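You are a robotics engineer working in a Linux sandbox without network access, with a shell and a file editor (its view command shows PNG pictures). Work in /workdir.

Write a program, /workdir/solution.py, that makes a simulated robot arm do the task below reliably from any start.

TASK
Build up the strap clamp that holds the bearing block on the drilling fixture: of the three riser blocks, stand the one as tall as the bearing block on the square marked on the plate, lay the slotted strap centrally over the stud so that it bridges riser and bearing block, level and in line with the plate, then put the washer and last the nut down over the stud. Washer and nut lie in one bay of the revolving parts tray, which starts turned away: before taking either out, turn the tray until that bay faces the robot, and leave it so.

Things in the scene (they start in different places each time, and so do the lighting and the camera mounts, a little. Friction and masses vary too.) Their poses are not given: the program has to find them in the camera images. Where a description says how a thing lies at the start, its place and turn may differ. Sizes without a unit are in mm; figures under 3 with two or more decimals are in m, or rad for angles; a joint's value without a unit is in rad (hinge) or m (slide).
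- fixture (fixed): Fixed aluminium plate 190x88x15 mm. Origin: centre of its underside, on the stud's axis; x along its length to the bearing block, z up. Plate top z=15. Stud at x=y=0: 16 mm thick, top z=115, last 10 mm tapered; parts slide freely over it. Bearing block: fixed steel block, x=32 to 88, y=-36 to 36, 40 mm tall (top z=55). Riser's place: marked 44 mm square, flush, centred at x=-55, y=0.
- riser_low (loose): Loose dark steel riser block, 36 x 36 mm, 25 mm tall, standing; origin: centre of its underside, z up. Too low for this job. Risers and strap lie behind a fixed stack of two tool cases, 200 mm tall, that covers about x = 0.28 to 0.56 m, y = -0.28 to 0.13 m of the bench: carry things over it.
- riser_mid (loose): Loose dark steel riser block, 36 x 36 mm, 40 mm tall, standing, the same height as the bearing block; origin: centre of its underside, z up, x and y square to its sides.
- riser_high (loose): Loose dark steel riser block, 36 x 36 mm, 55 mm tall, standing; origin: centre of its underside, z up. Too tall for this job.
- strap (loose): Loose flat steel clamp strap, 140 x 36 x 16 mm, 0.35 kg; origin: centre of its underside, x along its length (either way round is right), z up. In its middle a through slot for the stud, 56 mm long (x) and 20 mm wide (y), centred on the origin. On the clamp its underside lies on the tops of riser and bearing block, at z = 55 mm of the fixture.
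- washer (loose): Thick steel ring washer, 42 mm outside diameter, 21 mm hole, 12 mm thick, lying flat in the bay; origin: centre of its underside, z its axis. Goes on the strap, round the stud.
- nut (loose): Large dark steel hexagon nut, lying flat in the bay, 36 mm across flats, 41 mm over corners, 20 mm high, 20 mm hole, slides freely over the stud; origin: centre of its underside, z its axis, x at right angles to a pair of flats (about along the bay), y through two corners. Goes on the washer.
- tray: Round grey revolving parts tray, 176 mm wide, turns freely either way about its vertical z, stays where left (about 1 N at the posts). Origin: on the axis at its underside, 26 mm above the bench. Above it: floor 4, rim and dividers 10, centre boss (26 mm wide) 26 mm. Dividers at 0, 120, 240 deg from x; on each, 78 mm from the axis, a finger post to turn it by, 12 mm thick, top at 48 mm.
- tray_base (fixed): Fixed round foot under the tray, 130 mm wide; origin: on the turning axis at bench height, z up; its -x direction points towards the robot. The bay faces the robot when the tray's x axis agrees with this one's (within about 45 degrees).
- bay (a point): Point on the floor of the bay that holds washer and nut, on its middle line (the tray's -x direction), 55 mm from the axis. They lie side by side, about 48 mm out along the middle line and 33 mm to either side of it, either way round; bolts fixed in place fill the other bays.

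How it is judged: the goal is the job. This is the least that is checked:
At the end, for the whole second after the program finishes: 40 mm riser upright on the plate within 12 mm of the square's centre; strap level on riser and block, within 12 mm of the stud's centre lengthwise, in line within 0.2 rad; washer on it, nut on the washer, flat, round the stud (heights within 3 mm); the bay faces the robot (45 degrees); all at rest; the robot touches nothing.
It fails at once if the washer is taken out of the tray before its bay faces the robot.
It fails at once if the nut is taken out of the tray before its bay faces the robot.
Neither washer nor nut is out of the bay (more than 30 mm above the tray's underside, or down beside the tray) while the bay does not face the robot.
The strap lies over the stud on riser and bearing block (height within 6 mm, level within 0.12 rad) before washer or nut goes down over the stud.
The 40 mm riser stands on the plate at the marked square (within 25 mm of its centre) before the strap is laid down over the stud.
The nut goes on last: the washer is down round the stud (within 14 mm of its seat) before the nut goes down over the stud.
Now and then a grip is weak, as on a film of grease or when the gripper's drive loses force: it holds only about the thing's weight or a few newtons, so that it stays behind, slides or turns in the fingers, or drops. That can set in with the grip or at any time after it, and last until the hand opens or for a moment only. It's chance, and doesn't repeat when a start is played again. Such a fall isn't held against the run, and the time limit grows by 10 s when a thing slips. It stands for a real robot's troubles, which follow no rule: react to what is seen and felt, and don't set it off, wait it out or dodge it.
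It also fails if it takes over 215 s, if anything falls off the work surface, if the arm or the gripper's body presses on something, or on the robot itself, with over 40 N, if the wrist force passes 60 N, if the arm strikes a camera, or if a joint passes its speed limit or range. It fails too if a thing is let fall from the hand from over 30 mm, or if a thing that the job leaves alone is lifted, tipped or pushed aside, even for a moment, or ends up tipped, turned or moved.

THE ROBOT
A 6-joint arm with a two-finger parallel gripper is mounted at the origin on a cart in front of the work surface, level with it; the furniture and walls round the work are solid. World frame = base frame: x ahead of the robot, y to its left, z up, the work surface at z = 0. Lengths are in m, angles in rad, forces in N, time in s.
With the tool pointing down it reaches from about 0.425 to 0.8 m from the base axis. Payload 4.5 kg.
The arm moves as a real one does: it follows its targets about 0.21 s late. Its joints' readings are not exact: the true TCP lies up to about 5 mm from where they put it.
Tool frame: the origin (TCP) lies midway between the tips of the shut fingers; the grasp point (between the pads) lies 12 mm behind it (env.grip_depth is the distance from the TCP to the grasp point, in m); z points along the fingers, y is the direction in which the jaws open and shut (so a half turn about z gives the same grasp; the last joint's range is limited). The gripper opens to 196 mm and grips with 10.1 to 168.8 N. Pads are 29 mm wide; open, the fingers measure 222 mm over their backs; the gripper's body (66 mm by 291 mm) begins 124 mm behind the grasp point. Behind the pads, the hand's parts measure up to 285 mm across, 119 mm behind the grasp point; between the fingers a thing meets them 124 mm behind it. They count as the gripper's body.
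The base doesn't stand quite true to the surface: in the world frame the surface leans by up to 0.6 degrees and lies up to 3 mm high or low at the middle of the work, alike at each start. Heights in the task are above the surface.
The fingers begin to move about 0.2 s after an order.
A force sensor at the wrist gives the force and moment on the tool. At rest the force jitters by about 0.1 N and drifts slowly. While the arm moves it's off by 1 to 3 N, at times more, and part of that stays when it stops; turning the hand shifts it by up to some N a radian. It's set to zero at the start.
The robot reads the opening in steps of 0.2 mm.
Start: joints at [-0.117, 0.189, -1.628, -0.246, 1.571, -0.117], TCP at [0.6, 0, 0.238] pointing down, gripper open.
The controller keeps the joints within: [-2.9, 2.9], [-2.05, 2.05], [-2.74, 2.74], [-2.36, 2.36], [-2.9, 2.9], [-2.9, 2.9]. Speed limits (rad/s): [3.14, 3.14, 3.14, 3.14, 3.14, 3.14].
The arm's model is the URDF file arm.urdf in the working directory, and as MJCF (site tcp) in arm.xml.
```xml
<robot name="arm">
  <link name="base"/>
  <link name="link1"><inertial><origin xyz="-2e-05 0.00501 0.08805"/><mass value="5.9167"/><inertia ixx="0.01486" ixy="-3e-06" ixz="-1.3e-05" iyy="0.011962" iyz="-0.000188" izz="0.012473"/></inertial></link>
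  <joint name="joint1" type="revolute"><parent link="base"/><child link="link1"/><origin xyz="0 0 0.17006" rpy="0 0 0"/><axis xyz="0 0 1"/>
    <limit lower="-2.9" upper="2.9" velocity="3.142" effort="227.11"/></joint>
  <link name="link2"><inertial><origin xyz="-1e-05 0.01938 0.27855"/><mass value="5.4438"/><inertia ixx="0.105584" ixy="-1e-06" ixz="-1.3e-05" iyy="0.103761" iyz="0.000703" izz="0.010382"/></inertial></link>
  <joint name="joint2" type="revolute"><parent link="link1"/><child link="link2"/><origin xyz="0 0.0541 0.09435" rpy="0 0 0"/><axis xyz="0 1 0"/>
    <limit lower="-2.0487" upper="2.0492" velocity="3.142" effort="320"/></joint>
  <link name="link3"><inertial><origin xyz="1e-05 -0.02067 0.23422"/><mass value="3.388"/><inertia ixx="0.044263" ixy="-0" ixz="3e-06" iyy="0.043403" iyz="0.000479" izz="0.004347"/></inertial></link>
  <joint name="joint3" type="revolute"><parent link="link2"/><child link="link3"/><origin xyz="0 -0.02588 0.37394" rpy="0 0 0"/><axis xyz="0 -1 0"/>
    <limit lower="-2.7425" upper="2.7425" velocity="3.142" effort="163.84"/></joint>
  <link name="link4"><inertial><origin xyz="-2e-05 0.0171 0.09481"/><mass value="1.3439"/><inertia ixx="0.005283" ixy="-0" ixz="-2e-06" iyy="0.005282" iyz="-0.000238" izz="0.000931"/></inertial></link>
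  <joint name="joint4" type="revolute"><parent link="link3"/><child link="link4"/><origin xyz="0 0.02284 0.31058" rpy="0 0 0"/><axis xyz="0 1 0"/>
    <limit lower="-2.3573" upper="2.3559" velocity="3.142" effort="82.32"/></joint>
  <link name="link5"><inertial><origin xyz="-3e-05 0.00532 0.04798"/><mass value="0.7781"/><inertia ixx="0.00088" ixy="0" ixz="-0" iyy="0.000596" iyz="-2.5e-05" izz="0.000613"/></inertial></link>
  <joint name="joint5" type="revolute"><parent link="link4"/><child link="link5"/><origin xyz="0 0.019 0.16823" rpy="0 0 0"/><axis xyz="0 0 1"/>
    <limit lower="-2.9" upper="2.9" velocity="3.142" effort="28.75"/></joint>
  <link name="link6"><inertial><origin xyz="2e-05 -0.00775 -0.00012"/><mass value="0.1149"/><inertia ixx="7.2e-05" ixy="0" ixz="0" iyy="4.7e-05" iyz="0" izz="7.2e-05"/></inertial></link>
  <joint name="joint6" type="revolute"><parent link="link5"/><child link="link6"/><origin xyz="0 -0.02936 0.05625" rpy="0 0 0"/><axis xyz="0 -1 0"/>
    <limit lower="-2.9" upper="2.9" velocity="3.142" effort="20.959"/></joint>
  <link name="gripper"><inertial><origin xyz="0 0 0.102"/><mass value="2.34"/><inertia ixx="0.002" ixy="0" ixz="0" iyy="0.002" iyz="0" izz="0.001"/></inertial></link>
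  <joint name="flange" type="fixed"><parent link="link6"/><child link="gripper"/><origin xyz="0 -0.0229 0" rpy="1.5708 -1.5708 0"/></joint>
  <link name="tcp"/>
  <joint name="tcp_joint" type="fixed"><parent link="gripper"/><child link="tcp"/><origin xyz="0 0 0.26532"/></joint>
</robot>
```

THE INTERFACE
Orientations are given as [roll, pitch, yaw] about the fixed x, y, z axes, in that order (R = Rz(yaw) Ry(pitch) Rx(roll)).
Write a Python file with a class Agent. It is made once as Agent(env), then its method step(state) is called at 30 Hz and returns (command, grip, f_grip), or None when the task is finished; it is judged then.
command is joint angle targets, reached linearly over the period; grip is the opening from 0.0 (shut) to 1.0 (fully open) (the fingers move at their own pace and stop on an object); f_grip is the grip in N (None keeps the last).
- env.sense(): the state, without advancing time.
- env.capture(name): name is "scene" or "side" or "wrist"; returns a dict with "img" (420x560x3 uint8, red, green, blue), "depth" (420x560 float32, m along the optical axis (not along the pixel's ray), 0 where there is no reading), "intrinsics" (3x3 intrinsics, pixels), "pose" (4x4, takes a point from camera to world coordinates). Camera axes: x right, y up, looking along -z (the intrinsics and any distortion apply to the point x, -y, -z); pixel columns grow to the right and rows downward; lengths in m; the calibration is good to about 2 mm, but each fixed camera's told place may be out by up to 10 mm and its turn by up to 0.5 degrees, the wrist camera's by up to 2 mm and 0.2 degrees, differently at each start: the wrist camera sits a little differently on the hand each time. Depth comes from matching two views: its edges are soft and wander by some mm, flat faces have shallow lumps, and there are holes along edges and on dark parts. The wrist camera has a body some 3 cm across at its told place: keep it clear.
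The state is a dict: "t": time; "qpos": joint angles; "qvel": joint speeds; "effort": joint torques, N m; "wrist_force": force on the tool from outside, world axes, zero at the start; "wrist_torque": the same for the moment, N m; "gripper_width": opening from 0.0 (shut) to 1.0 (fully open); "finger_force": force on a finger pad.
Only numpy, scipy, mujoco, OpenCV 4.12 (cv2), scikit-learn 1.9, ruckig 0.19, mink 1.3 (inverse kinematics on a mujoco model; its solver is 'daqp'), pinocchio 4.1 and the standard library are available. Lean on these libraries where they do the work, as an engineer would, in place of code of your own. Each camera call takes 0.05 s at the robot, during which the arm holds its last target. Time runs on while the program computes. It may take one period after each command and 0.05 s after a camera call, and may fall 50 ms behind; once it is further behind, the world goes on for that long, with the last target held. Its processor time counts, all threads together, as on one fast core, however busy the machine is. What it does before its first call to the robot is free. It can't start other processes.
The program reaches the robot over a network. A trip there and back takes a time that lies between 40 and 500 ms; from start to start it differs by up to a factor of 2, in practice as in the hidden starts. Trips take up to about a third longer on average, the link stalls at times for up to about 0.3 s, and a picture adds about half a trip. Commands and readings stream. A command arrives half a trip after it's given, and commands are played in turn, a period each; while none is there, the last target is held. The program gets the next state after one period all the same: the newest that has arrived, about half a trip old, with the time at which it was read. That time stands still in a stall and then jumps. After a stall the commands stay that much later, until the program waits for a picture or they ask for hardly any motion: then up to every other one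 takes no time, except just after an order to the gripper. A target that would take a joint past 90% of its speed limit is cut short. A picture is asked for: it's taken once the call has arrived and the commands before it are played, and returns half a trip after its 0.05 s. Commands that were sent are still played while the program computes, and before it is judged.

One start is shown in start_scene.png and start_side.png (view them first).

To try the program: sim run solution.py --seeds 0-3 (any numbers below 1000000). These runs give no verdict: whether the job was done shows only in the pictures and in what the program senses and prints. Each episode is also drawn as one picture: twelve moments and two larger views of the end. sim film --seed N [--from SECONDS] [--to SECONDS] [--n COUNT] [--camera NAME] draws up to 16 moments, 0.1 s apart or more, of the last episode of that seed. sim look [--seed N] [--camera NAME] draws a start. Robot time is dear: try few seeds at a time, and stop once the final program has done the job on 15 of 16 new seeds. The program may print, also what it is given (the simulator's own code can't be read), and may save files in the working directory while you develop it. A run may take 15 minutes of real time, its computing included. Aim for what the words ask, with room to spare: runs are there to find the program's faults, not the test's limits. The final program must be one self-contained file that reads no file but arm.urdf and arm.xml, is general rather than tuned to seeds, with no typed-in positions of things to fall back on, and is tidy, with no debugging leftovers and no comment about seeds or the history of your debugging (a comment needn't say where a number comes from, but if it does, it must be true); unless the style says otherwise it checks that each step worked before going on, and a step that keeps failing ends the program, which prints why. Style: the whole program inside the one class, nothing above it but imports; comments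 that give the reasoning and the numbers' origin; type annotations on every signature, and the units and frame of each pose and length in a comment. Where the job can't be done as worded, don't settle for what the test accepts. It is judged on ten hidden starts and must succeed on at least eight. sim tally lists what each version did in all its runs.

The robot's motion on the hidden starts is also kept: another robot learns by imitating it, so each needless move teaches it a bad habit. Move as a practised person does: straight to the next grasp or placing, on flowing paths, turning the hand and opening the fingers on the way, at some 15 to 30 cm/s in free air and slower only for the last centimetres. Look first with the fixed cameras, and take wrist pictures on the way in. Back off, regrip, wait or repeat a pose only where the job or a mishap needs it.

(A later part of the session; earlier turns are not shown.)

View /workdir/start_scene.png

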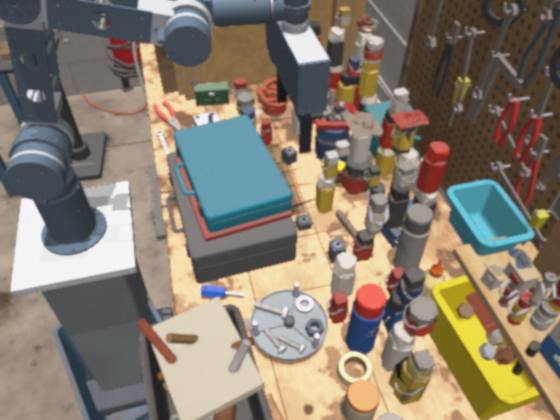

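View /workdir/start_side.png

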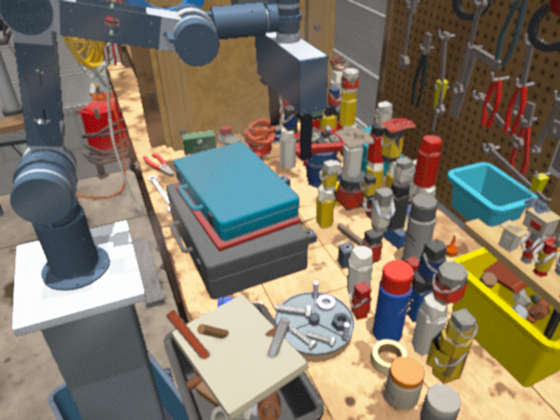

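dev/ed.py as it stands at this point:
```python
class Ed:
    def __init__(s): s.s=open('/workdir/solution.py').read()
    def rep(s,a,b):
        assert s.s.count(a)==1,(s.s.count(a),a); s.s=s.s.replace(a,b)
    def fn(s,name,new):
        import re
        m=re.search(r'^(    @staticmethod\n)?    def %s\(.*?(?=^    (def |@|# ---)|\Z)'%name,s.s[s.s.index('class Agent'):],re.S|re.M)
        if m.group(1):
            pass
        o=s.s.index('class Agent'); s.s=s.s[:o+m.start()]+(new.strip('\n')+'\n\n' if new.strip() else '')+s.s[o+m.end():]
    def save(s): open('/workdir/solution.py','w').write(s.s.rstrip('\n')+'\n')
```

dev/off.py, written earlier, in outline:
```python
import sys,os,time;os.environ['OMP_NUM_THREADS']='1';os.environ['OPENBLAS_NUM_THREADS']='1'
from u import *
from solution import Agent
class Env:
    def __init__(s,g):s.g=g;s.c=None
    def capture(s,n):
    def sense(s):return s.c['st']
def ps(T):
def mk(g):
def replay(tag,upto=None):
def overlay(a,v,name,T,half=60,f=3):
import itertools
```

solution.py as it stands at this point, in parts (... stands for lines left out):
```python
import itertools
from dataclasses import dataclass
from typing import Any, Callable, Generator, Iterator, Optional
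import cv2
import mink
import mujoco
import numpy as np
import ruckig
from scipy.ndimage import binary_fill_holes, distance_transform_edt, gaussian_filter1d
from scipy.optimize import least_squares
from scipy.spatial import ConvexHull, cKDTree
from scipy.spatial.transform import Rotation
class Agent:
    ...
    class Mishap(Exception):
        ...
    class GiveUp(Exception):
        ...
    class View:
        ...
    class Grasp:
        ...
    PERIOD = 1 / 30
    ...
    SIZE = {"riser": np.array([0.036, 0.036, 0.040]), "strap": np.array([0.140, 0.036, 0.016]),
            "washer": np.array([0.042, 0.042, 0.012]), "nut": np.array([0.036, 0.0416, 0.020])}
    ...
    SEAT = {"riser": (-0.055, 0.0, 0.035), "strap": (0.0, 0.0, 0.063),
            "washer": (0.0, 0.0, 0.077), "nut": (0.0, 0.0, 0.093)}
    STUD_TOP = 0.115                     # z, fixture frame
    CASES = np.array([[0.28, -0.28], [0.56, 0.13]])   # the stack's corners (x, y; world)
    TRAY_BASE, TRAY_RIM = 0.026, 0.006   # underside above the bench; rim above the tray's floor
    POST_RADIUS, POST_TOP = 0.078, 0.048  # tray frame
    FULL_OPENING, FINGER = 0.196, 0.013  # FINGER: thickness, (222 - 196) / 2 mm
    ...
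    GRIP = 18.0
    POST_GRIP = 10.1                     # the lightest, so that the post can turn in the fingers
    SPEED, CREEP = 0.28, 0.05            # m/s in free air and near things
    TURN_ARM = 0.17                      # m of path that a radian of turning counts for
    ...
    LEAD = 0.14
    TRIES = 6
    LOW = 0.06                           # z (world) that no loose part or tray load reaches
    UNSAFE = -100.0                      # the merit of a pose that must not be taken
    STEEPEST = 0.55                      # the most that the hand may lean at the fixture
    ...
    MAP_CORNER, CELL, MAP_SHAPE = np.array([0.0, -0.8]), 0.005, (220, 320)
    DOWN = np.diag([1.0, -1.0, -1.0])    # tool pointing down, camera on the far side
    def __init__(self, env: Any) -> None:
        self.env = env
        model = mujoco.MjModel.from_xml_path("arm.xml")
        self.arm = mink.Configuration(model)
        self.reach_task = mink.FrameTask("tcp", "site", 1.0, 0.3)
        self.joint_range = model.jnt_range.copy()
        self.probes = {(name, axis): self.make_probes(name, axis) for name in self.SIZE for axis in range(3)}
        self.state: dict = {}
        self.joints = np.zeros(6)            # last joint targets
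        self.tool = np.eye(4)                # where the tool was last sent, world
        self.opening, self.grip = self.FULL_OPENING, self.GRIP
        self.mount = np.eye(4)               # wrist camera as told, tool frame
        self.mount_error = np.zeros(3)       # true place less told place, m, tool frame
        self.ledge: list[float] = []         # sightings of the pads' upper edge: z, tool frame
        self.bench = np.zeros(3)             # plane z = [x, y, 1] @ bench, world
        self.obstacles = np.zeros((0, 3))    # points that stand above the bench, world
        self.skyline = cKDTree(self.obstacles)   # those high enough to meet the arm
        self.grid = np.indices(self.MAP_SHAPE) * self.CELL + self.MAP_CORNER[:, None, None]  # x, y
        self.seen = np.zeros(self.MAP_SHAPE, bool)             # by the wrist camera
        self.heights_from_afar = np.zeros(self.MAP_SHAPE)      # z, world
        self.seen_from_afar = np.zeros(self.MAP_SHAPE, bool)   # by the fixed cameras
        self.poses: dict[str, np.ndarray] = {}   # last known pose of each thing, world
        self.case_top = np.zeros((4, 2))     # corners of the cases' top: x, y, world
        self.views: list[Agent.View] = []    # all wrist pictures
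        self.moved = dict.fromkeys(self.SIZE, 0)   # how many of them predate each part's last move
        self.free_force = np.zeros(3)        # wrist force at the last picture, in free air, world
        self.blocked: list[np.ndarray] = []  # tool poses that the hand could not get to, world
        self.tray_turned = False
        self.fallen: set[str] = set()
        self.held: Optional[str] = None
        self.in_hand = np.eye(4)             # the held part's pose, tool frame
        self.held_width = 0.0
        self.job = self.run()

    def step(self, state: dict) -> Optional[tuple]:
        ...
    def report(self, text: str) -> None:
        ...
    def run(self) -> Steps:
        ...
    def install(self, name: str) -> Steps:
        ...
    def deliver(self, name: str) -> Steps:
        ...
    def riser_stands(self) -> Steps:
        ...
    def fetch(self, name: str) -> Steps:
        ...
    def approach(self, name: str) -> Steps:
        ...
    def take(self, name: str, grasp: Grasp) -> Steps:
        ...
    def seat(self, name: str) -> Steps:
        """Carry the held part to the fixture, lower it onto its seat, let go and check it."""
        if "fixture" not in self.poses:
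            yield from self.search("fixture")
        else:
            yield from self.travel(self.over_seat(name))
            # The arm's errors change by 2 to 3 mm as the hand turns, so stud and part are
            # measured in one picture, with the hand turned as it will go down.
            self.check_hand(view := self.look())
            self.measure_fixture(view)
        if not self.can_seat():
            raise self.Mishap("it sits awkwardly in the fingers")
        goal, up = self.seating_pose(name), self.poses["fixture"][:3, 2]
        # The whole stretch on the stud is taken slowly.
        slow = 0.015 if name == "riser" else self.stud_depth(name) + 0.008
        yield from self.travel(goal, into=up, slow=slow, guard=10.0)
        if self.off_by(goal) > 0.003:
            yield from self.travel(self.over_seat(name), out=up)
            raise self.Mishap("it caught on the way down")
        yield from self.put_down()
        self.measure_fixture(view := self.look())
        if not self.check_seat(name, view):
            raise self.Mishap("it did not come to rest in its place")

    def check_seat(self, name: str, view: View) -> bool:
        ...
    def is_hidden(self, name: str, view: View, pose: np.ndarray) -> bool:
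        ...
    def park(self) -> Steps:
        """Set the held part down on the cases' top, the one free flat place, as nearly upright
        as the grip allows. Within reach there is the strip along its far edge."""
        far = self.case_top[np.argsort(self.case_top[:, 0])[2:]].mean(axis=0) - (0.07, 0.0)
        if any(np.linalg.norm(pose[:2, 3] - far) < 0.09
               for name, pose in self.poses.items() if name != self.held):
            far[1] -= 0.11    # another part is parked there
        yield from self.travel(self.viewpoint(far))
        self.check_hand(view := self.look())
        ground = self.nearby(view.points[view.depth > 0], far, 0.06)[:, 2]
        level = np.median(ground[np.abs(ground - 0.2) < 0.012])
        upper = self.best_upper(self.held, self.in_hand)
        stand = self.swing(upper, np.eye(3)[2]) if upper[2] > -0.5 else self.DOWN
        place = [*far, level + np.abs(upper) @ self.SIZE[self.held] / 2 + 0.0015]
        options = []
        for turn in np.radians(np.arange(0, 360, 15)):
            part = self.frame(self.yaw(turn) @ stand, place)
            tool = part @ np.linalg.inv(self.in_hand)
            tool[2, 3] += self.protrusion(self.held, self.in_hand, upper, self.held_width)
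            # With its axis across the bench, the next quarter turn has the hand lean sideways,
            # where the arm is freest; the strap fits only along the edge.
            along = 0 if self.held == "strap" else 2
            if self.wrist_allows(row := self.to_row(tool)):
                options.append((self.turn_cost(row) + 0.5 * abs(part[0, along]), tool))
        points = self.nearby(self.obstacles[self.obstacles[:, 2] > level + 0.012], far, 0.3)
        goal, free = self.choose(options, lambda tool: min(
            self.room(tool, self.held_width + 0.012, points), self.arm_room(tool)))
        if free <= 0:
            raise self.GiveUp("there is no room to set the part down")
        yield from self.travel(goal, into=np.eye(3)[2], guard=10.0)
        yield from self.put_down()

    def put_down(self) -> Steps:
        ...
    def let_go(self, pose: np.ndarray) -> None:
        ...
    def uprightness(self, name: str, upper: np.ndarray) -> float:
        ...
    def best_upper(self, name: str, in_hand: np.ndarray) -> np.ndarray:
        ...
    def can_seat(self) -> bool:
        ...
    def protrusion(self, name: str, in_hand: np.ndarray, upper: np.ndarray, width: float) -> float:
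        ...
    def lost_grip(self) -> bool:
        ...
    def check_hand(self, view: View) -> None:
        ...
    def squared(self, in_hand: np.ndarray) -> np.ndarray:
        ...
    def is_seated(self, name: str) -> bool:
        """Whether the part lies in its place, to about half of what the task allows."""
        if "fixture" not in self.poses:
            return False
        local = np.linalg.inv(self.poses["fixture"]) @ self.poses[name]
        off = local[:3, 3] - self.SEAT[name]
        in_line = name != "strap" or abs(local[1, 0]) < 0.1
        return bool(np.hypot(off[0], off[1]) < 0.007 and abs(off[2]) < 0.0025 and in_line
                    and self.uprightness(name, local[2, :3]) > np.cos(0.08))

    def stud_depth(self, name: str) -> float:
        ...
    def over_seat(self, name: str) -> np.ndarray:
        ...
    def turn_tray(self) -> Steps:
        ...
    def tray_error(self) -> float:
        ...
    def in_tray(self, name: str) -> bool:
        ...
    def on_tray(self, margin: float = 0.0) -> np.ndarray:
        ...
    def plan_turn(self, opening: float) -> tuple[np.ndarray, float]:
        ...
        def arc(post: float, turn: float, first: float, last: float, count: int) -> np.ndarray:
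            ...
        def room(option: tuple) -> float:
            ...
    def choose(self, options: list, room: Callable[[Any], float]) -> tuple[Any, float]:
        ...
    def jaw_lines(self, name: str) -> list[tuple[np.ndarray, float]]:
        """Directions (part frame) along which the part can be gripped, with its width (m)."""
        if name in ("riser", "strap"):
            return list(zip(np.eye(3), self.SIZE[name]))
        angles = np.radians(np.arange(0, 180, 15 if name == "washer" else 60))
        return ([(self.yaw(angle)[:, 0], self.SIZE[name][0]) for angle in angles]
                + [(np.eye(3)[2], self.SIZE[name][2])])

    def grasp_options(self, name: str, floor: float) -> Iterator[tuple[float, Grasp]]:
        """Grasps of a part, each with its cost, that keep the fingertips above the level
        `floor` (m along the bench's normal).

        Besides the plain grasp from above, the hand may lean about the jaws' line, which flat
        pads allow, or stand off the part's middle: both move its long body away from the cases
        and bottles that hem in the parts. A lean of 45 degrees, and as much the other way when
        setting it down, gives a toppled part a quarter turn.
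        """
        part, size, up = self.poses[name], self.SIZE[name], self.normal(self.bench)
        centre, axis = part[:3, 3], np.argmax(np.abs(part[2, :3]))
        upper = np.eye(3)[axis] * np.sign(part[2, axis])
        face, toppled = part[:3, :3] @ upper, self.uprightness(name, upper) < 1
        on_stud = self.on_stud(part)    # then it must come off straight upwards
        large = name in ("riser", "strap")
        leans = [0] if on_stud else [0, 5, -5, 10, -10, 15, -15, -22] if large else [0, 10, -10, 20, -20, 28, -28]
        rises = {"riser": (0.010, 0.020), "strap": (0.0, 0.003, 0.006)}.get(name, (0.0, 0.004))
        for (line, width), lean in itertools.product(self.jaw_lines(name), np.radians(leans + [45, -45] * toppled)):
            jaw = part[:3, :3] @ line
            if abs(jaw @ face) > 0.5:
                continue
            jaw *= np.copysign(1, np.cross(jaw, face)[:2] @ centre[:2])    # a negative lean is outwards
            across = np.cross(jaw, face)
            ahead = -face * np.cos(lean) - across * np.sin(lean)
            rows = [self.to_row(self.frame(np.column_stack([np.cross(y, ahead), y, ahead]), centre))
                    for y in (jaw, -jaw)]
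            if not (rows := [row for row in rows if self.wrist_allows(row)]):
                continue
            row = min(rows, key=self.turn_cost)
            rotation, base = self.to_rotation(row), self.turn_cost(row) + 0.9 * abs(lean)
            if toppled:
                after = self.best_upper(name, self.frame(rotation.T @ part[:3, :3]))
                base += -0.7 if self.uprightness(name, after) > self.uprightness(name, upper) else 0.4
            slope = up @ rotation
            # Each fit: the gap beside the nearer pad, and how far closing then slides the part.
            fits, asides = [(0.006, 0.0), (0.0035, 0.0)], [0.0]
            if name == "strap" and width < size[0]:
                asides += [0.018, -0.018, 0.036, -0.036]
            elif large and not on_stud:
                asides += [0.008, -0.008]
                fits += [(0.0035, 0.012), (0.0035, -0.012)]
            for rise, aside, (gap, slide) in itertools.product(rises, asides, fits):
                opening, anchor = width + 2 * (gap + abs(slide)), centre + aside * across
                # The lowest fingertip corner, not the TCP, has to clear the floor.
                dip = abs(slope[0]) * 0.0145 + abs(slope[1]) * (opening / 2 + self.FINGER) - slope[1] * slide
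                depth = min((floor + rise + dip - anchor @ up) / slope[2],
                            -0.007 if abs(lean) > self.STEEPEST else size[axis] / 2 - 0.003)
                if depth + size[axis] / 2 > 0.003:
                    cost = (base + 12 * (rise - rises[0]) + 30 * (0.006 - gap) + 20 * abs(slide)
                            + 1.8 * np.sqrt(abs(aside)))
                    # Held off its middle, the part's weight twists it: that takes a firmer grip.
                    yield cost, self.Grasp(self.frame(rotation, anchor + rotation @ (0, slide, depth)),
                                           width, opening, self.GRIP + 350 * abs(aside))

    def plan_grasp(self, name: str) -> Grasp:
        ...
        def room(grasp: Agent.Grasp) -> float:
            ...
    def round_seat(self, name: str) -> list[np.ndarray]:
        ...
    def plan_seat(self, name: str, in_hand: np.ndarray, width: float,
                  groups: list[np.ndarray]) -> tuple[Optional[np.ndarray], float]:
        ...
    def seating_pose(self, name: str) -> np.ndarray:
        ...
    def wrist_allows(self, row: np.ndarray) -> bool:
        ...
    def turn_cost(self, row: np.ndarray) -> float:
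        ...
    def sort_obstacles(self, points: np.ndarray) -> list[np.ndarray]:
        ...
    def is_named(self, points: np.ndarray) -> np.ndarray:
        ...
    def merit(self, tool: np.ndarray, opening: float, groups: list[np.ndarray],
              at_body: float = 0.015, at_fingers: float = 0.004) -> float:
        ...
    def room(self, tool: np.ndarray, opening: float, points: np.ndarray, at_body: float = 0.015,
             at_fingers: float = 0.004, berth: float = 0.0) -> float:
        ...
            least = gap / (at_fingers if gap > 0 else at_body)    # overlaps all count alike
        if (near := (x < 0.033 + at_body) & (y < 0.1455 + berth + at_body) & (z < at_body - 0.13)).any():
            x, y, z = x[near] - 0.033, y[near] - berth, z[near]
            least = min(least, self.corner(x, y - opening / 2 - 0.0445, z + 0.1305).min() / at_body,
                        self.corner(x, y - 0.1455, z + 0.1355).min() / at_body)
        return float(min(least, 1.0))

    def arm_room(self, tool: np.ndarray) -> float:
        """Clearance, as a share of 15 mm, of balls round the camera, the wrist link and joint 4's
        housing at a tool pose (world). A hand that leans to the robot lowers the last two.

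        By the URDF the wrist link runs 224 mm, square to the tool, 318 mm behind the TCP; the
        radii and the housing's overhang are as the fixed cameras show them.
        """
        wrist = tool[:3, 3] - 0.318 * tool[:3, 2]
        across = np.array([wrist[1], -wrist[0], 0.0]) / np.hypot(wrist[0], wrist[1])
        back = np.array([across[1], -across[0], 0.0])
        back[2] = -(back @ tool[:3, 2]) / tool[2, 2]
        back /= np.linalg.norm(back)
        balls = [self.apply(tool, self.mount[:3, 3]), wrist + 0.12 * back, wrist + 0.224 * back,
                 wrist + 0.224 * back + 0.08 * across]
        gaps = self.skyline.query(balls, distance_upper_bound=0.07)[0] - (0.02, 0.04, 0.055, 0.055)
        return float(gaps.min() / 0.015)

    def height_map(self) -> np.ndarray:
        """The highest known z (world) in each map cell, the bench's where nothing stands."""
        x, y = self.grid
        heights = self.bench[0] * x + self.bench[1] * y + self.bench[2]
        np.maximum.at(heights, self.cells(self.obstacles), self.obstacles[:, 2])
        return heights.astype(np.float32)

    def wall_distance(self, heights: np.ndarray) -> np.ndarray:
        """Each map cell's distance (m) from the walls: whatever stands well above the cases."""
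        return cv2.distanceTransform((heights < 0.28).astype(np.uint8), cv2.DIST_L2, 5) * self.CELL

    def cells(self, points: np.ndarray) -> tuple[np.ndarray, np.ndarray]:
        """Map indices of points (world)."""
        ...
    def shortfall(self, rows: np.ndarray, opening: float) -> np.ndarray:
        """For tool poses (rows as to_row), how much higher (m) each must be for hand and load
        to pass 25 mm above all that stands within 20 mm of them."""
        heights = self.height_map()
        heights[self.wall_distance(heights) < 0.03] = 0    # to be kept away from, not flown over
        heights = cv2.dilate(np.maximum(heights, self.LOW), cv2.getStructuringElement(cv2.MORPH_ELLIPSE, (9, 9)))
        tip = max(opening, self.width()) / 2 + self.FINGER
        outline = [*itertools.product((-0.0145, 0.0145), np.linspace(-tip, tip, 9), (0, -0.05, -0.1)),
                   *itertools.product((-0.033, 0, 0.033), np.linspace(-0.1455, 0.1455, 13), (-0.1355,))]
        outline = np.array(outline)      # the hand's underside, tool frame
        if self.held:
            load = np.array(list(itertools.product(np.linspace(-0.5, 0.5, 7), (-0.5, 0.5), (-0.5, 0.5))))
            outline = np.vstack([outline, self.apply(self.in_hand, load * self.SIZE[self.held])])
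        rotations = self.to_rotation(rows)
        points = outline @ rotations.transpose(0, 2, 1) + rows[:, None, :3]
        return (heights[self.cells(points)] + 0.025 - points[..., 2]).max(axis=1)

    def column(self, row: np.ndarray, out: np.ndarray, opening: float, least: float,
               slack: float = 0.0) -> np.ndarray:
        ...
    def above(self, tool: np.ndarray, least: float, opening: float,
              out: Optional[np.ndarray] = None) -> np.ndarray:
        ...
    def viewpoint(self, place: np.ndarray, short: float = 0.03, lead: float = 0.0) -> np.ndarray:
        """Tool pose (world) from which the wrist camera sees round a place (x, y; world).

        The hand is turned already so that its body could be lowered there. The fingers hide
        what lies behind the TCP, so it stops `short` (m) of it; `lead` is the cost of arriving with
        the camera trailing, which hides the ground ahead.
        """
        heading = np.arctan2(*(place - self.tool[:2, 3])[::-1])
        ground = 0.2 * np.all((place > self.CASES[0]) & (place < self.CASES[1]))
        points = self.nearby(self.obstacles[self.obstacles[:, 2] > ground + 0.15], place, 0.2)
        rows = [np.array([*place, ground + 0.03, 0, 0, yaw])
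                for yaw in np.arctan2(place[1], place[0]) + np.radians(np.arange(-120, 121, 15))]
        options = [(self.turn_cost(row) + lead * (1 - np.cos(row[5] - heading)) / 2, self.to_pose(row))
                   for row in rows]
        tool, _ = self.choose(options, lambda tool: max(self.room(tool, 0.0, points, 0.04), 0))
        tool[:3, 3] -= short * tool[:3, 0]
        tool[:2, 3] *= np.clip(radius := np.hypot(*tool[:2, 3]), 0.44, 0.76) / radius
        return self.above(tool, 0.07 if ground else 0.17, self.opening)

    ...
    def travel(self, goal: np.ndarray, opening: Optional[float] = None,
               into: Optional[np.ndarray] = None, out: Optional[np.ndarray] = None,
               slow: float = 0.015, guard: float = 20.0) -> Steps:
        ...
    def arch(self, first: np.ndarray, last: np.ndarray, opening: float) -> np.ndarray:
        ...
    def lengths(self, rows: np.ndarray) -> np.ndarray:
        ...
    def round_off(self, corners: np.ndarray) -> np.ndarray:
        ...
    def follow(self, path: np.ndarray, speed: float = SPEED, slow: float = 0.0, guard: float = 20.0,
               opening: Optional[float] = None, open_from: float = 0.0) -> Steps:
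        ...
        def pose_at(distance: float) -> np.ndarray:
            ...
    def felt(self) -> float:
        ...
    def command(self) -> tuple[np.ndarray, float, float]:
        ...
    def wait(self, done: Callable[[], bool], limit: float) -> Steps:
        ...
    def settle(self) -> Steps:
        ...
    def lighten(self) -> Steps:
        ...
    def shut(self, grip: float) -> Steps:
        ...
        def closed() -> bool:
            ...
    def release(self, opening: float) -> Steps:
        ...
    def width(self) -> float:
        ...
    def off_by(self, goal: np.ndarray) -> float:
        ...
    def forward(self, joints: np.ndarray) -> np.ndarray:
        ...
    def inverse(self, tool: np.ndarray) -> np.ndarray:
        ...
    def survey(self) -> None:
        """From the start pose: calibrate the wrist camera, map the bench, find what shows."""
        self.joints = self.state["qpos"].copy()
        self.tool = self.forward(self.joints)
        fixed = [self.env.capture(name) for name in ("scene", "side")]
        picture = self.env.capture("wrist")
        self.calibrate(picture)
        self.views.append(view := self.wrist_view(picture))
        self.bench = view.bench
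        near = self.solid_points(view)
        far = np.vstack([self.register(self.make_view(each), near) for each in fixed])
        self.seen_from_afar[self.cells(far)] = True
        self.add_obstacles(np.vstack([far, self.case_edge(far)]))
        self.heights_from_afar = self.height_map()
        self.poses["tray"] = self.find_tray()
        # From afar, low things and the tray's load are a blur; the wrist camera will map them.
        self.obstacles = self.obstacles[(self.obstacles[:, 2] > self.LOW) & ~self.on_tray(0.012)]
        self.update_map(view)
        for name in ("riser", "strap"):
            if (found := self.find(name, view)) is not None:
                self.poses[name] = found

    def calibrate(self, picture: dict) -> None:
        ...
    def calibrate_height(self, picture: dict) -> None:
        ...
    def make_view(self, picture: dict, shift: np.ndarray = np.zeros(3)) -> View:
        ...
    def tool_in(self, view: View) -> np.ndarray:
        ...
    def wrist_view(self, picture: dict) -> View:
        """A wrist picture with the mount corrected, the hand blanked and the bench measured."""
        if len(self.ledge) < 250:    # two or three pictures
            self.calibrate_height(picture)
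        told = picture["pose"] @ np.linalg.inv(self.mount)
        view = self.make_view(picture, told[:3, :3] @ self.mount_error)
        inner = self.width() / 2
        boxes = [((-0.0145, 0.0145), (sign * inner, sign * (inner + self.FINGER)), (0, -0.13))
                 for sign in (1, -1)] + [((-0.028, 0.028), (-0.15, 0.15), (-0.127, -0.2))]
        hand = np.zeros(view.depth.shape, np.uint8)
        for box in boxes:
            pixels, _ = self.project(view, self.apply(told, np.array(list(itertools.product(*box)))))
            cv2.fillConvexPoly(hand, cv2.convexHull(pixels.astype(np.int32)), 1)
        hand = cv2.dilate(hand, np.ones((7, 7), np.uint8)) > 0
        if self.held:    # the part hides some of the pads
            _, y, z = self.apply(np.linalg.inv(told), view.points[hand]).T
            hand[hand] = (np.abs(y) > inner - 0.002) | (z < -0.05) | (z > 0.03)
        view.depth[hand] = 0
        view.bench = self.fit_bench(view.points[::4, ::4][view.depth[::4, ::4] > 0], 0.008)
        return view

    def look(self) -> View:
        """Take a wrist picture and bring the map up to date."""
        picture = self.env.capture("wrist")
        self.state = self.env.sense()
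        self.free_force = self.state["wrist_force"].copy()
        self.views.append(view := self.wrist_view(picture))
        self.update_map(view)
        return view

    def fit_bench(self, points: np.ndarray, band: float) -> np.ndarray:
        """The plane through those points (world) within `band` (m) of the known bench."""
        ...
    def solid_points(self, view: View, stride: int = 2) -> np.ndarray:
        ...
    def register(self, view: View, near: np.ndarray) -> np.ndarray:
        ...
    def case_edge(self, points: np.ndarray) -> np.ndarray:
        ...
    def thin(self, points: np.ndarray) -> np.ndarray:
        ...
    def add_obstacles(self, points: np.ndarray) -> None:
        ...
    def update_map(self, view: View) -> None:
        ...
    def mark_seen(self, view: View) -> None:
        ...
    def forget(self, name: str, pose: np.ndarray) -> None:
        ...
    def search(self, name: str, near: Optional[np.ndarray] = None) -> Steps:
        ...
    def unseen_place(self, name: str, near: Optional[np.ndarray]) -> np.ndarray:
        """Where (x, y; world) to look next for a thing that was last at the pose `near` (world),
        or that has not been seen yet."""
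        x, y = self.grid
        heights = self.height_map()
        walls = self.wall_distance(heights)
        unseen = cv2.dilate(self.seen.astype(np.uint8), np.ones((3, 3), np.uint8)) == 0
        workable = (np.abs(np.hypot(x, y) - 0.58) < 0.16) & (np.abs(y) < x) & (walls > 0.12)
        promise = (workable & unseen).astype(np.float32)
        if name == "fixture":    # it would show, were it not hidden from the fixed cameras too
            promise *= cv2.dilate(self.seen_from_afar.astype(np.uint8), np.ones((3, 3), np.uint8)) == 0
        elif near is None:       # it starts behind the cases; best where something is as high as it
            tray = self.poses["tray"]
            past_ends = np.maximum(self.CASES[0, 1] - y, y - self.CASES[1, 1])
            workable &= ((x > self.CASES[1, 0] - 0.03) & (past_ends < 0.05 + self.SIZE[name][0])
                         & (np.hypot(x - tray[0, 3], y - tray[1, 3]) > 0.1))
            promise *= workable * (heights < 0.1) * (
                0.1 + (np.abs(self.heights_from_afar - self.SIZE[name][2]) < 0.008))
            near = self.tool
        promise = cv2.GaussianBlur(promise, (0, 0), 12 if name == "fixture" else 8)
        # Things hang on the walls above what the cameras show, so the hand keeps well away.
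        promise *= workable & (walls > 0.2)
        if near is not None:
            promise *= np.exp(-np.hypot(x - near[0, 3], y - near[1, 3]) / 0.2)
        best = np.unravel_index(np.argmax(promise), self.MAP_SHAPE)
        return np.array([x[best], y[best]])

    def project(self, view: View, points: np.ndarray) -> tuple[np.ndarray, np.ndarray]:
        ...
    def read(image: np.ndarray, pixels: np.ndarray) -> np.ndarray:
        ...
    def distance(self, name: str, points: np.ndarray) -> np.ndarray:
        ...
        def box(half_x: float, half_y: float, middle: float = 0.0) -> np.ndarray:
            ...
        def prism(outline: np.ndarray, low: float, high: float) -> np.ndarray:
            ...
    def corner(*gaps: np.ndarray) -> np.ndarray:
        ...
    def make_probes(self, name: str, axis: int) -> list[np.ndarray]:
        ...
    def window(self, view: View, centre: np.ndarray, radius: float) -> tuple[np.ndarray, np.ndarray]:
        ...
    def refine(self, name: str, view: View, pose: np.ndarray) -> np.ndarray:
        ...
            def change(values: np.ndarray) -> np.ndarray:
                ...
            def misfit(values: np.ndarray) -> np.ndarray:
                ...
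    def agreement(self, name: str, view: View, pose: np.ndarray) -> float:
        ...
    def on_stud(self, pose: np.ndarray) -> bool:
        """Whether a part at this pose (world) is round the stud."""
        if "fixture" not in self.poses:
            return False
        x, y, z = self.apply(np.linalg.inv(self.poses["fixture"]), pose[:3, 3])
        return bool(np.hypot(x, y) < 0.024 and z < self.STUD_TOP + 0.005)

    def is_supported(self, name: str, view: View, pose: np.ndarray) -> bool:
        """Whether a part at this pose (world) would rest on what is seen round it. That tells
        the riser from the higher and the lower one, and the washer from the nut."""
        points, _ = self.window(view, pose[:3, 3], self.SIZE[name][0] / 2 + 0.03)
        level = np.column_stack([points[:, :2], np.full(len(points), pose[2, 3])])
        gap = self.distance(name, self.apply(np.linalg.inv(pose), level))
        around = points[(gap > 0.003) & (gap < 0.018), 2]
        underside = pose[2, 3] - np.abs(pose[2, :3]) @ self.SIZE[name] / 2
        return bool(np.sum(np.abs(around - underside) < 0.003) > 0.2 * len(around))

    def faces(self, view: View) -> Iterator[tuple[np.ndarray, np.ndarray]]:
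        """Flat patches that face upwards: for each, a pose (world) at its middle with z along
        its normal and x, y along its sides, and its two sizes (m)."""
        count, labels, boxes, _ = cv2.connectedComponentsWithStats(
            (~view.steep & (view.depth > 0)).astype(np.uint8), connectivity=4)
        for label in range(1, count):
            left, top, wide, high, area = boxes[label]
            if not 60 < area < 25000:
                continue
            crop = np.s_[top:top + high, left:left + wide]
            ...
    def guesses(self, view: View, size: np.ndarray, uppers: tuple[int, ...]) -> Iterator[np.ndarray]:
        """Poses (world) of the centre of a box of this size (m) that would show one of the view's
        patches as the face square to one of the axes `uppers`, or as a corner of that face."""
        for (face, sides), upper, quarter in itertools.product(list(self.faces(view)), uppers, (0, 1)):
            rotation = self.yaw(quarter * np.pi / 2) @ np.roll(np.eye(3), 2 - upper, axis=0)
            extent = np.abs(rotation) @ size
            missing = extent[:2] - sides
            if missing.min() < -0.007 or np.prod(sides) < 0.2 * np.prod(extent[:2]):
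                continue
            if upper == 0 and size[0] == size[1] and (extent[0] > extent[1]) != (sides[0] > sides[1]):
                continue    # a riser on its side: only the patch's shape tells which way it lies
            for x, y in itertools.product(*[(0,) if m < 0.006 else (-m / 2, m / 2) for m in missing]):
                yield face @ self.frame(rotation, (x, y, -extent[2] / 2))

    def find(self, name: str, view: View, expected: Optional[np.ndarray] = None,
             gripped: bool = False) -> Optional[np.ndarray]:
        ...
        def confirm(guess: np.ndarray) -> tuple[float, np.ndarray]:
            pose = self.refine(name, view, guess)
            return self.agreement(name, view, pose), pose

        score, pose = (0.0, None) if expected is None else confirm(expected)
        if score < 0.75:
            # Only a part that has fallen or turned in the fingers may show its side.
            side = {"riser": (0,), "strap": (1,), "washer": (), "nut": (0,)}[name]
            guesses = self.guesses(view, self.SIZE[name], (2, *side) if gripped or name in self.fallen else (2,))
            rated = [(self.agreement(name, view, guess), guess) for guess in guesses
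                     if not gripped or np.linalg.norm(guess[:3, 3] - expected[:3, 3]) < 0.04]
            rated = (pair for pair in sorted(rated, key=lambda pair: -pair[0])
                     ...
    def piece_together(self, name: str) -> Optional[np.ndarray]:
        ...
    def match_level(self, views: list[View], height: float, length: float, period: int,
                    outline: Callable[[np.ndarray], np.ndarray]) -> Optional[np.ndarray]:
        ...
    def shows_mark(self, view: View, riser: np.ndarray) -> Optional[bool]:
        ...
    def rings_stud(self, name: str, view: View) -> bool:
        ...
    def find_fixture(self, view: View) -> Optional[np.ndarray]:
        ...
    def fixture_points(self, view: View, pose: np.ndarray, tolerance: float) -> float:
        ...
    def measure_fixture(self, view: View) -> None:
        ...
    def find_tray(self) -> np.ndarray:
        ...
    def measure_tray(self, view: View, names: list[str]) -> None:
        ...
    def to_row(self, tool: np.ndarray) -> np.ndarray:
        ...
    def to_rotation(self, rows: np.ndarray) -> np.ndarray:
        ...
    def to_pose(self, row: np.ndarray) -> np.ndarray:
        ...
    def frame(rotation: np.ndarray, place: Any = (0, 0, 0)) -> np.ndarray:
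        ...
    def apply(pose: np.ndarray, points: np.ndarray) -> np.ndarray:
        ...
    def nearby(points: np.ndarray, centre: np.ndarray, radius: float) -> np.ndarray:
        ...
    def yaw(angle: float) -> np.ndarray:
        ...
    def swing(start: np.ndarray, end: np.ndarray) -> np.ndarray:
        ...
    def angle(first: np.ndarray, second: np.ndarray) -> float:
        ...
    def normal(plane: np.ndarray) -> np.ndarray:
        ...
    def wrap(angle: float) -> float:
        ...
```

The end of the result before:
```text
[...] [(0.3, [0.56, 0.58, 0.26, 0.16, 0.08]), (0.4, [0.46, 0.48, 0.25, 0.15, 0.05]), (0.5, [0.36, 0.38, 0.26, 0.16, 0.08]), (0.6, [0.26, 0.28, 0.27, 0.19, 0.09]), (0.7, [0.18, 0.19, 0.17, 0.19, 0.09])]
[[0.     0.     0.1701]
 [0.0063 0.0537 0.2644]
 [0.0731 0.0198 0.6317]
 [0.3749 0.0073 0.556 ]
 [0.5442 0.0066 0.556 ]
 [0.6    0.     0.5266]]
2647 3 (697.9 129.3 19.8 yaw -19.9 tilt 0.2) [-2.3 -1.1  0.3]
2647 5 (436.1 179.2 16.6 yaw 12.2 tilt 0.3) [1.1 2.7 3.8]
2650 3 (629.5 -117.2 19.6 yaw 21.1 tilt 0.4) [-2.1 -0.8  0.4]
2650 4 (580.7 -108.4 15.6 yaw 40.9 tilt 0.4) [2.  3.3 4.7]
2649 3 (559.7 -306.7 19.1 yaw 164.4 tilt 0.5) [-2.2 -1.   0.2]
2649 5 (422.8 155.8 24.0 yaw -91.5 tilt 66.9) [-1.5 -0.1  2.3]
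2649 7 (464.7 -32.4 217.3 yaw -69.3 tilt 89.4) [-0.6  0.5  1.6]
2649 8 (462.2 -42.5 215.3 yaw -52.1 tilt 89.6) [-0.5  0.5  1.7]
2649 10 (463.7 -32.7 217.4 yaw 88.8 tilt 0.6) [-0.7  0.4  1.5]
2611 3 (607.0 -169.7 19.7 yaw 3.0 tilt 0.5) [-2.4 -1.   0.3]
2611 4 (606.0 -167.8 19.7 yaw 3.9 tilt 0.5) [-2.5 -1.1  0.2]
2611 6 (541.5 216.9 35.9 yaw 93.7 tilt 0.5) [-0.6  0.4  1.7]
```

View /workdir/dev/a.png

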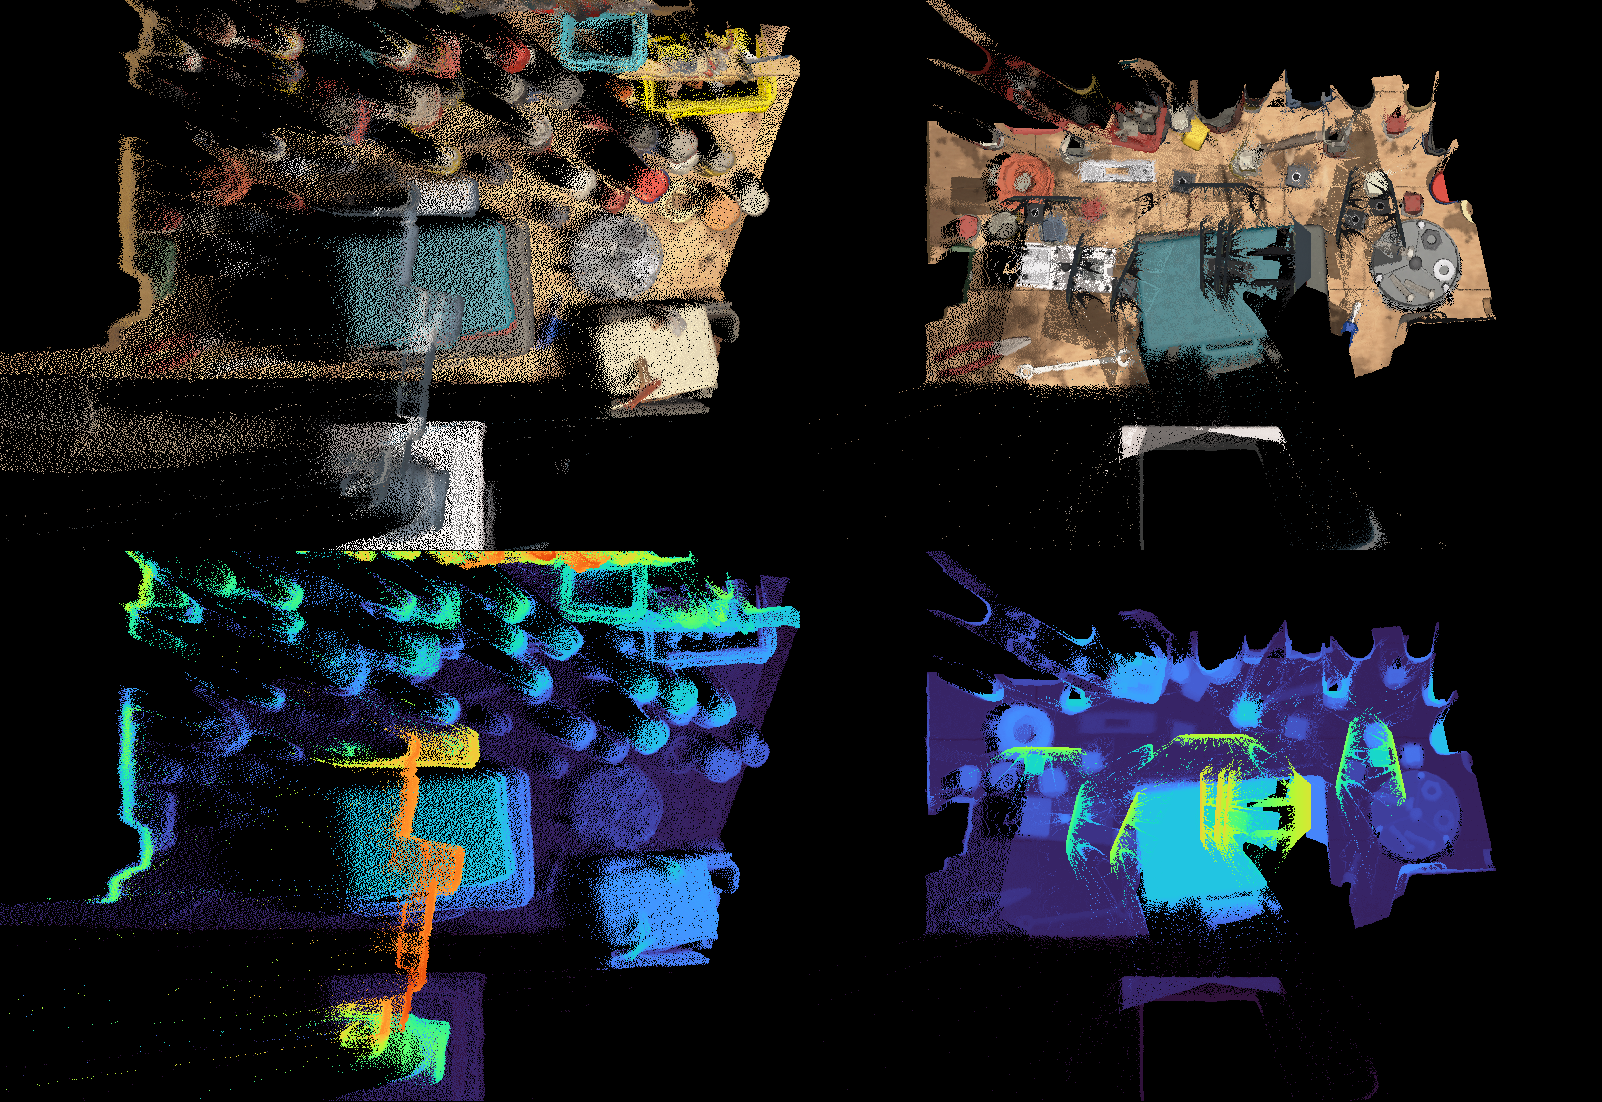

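```bash
cd /workdir/dev; cat > e.py <<'E'
from ed import Ed
e=Ed()
e.fn('wrist_allows','''
    def arm_allows(self, row: np.ndarray) -> bool:
        """Whether the arm can hold the tool at a pose (row) and draw it back along the fingers."""
        tool = self.to_pose(row)
        wrist, back = self.wrist_link(tool)
        # The last joint, about azimuth less yaw, stays 0.3 rad inside its range.
        wound = abs(row[5] - np.arctan2(wrist[1], wrist[0])) > self.joint_range[5, 1] - 0.3
        # By the URDF, joint 4 gets at most 684 mm from the shoulder, which is 264 mm high.
        stretch = np.linalg.norm(wrist + 0.224 * back - 0.2 * tool[:3, 2] - (0, 0, 0.264))
        return bool(not wound and np.hypot(wrist[0], wrist[1]) > 0.4 and stretch < 0.675
                    and self.clears_walls(tool @ self.frame(np.eye(3), (0, 0, -0.11))))

    def wrist_link(self, tool: np.ndarray) -> tuple[np.ndarray, np.ndarray]:
        """The wrist's centre (world) at a tool pose (world), 318 mm behind the TCP by the URDF,
        and the direction of the link that runs 224 mm from there to joint 4, square to the tool."""
        wrist = tool[:3, 3] - 0.318 * tool[:3, 2]
        back = np.array([-wrist[0], -wrist[1], wrist[:2] @ tool[:2, 2] / tool[2, 2]])
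        return wrist, back / np.linalg.norm(back)
''')
e.s=e.s.replace('wrist_allows','arm_allows')
e.fn('arm_room','''
    def arm_room(self, tool: np.ndarray) -> float:
        """Clearance, as a share of 15 mm, of balls round the camera, the wrist link and joint 4's
        housing at a tool pose (world). A hand that leans to the robot lowers the last two.
        The radii and the housing's overhang are as the fixed cameras show them."""
        wrist, back = self.wrist_link(tool)
        across = np.array([wrist[1], -wrist[0], 0.0]) / np.hypot(wrist[0], wrist[1])
        balls = [self.apply(tool, self.mount[:3, 3]), wrist + 0.12 * back, wrist + 0.224 * back,
                 wrist + 0.224 * back + 0.08 * across]
        gaps = self.skyline.query(balls, distance_upper_bound=0.07)[0] - (0.02, 0.04, 0.055, 0.055)
        return float(gaps.min() / 0.015)

    def clears_walls(self, tool: np.ndarray) -> bool:
        """Whether hand and wrist, at a tool pose (world), keep clear of what hangs on the walls.
        The cameras do not show it; by touch it begins about 0.44 m up and stands out some 8 cm."""
        tops = self.apply(tool, np.array([(0, 0.1455, -0.235), (0, -0.1455, -0.235), (0, 0, -0.37)]))
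        return bool(np.all((tops[:, 2] < 0.42) | (self.wall_gap[self.cells(tops)] > 0.12)))
''')
e.fn('wall_distance','''
    def map_walls(self) -> None:
        """Note each map cell's distance from the walls: long things well above the cases."""
        tall = cv2.dilate((self.height_map() > 0.28).astype(np.uint8), np.ones((3, 3), np.uint8))
        _, labels, boxes, _ = cv2.connectedComponentsWithStats(tall)
        wall = (boxes[labels, 2:4].max(axis=2) * self.CELL > 0.2) & (tall > 0)
        if wall.any():
            self.wall_gap = distance_transform_edt(~wall) * self.CELL
''')
e.rep("heights[self.wall_distance(heights) < 0.03] = 0","heights[self.wall_gap < 0.03] = 0")
e.rep('''        walls = self.wall_distance(heights)
''','')
e.rep("& (walls > 0.12)","& (self.wall_gap > 0.12)")
e.rep('''        # Things hang on the walls above what the cameras show, so the hand keeps well away.
        promise *= workable & (walls > 0.2)
''','''        promise *= workable & (self.wall_gap > 0.2)    # room to turn the hand
''')
e.rep('''        self.heights_from_afar = self.height_map()
''','''        self.heights_from_afar = self.height_map()
        self.map_walls()
''')
e.rep('''        self.seen_from_afar = np''','''        self.wall_gap = np.ones(self.MAP_SHAPE)                # m
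        self.seen_from_afar = np''')
e.rep('''        tool, _ = self.choose(options, lambda tool: max(self.room(tool, 0.0, points, 0.04), 0))
''','''        tool, _ = self.choose(options, lambda tool: max(self.room(tool, 0.0, points, 0.04), 0) - 2 * (
            not self.clears_walls(tool @ self.frame(np.eye(3), (-short, 0, -0.2)))))
''')
e.rep('''        self.update_map(view)
        return view
''','''        self.update_map(view)
        # A mishap may bring the fixture into view before it is looked for.
        if self.fallen and "fixture" not in self.poses and (found := self.find_fixture(view)) is not None:
            self.poses["fixture"] = found
        return view
''')
e.rep('''            if self.held:
                self.check_hand(view)
            if (found''','''            if self.held:
                self.check_hand(view)
            if name in self.poses:
                return
            if (found''')
e.rep('''        if "fixture" not in self.poses:
            yield from self.search("fixture")
        else:''','''        if "fixture" not in self.poses:
            yield from self.search("fixture")
        else:''')
# toppled parts
e.rep("np.radians(leans + [45, -45] * toppled)","np.radians(leans)")
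e.rep('''        rises = {"riser"''','''        if toppled and centre[2] > 0.2:    # only the cases' top has room for this
            leans += [45, -45]
        rises = {"riser"''')
e.rep('''            if abs(jaw @ face) > 0.5:
''','''            if abs(jaw @ face) > 0.1 or (name == "nut" and width == size[1] and not toppled):
''')
e.rep('''        return ([(self.yaw(angle)[:, 0], self.SIZE[name][0]) for angle in angles]
                + [(np.eye(3)[2], self.SIZE[name][2])])
''','''        # A nut on its side has no flats to offer, only its corners and its two faces.
        return ([(self.yaw(angle)[:, 0], self.SIZE[name][0]) for angle in angles]
                + list(zip(np.eye(3), self.SIZE[name]))[1 if name == "nut" else 2:])
''')
e.rep("(0,) if m < 0.006 else (-m / 2, m / 2)","(0,) if m < 0.006 else (0, -m / 2, m / 2)")
e.rep('''            # With its axis across the bench, the next quarter turn has the hand lean sideways,
            # where the arm is freest; the strap fits only along the edge.
            along = 0 if self.held == "strap" else 2
            if self.arm_allows(row := self.to_row(tool)):
                options.append((self.turn_cost(row) + 0.5 * abs(part[0, along]), tool))
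''','''            # The next quarter turn should have the hand lean sideways, where the arm is freest:
            # so the axis that belongs upright is laid across the bench.
            if self.arm_allows(row := self.to_row(tool)):
                options.append((self.turn_cost(row) + 0.5 * abs(part[0, 2]), tool))
''')
e.fn('is_supported','''
    def is_supported(self, name: str, view: View, pose: np.ndarray) -> bool:
        """Whether a part at this pose (world) would rest on what is seen round it. That tells
        the riser from the higher and the lower one, and the washer from the nut."""
        points, _ = self.window(view, pose[:3, 3], self.SIZE[name][0] / 2 + 0.03)
        level = np.column_stack([points[:, :2], np.full(len(points), pose[2, 3])])
        gap = self.distance(name, self.apply(np.linalg.inv(pose), level))
        underside = pose[2, 3] - np.abs(pose[2, :3]) @ self.SIZE[name] / 2
        around = points[(gap > 0.003) & (gap < 0.018), 2] - underside
        if np.sum(np.abs(around) < 0.003) <= 0.2 * len(around):
            return False
        # On its side the riser is only 4 mm lower, so the ground must match to half of that.
        return name != "riser" or name not in self.fallen or bool(
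            abs(np.median(around[np.abs(around) < 0.008])) < 0.002)
''')
e.rep('''            pose = self.refine(name, view, guess)
            return self.agreement(name, view, pose), pose
''','''            pose = self.refine(name, view, guess)
            if name == "riser" and name in self.fallen and not (gripped or self.is_supported(name, view, pose)):
                return 0.0, pose
            return self.agreement(name, view, pose), pose
''')
e.save()
E
python e.py; cat > t17.py <<'E'
from off import *
for g in starts():
    a,e=mk(g);print('%.2f'%a.dt,[round(float(a.wall_gap[a.cells(np.array(p))]),2) for p in((.4,.35),(.5,.35),(.6,.35),(.7,.35),(.75,.1),(.75,-.2),(.5,-.5))],[(ps(g.tool),g.tight) for n in('riser','strap') if n in a.poses for g in [a.plan_grasp(n)]])
for tag in ('2647','2650','2649'):
  for i,a,v,c in replay(tag):
    if a.held or 'riser' not in a.poses: continue
    p=a.find('riser',v,a.poses['riser']);print(tag,i,ps(p),ps(a.poses.get('fixture')))
    if p is not None:
        a.poses['riser']=p
        try:t=time.time();g=a.plan_grasp('riser');print('   ',ps(g.tool),g.tight,time.time()-t)
        except Exception as x:print(repr(x))
E
python t17.py
```

```text
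0.72 [1.0, 1.0, 1.0, 1.0, 1.0, 1.0, 1.0] [('(632.9 -160.1 15.8 yaw -8.2 tilt 9.7)', False), ('(615.7 96.0 5.1 yaw -16.0 tilt 0.5)', False)]
0.62 [1.0, 1.0, 1.0, 1.0, 1.0, 1.0, 1.0] [('(660.8 93.1 26.9 yaw -10.9 tilt 14.8)', False), ('(599.8 138.5 4.7 yaw -12.2 tilt 5.3)', False)]
0.57 [1.0, 1.0, 1.0, 1.0, 1.0, 1.0, 1.0] [('(680.4 98.9 26.7 yaw -2.8 tilt 14.7)', False), ('(616.4 126.0 3.4 yaw -8.3 tilt 0.4)', False)]
0.64 [1.0, 1.0, 1.0, 1.0, 1.0, 1.0, 1.0] [('(635.5 -136.4 11.8 yaw -24.2 tilt 0.5)', True), ('(611.2 135.0 3.9 yaw -3.9 tilt 0.5)', False)]
0.48 [1.0, 1.0, 1.0, 1.0, 1.0, 1.0, 1.0] [('(614.7 -135.2 22.9 yaw -18.2 tilt 5.3)', True), ('(671.8 178.8 8.5 yaw 12.7 tilt 9.9)', True)]
0.92 [1.0, 1.0, 1.0, 1.0, 1.0, 1.0, 1.0] [('(614.9 -50.0 23.5 yaw -16.0 tilt 5.4)', False), ('(564.4 220.8 3.1 yaw 17.4 tilt 0.5)', True)]
0.50 [1.0, 1.0, 1.0, 1.0, 1.0, 1.0, 1.0] [('(643.3 14.8 16.7 yaw -2.5 tilt 9.8)', False), ('(613.5 202.6 6.7 yaw -0.1 tilt 4.8)', False)]
0.49 [1.0, 1.0, 1.0, 1.0, 1.0, 1.0, 1.0] [('(633.8 -288.5 11.8 yaw -3.3 tilt 0.3)', False), ('(641.5 157.2 3.7 yaw 3.1 tilt 4.8)', False)]
0.47 [1.0, 1.0, 1.0, 1.0, 1.0, 1.0, 1.0] [('(662.4 84.4 16.7 yaw 6.0 tilt 9.8)', False), ('(633.1 213.9 14.9 yaw 22.6 tilt 14.9)', False)]
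0.46 [1.0, 1.0, 1.0, 1.0, 1.0, 1.0, 1.0] [('(607.4 -131.6 14.3 yaw 16.6 tilt 5.0)', False), ('(666.7 124.1 9.2 yaw 1.5 tilt 9.9)', False)]
2647 3 (697.9 129.3 19.8 yaw -19.9 tilt 0.2) None
    (698.0 129.8 14.0 yaw 70.1 tilt 5.0) True 0.3390653133392334
2647 5 (436.4 177.2 18.5 yaw -39.7 tilt 89.8) (402.9 330.3 1.2 yaw 87.1 tilt 0.2)
    (436.5 176.9 14.8 yaw 102.0 tilt 4.8) False 0.044289350509643555
2650 3 (629.5 -117.2 19.6 yaw 21.1 tilt 0.4) None
    (622.0 -120.0 12.6 yaw 21.1 tilt 0.4) False 0.12083721160888672
2650 4 (579.3 -109.4 17.5 yaw -71.5 tilt 89.9) None
Mishap('there is no room for the hand')
2649 3 (559.7 -306.7 19.1 yaw 164.4 tilt 0.5) None
    (559.8 -306.2 13.4 yaw 74.4 tilt 5.4) False 0.037473201751708984
2649 4 (560.5 -306.0 17.6 yaw -15.5 tilt 0.4) (464.0 272.3 1.0 yaw 86.1 tilt 0.5)
    (560.6 -305.5 11.7 yaw 74.4 tilt 5.0) False 0.04529213905334473
2649 5 (422.8 155.8 24.0 yaw -91.5 tilt 66.9) None
Mishap('there is no room for the hand')
2649 7 (464.7 -32.4 217.3 yaw -69.3 tilt 89.4) None
    (464.7 -37.7 222.4 yaw 89.5 tilt 45.6) False 0.047122955322265625
2649 8 (462.2 -42.5 215.3 yaw -52.1 tilt 89.6) None
    (462.1 -47.8 220.5 yaw 88.8 tilt 45.4) False 0.060585975646972656
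2649 10 (463.7 -32.7 217.4 yaw 88.8 tilt 0.6) None
    (463.6 -32.6 210.4 yaw 88.8 tilt 0.6) False 0.04195356369018555
```

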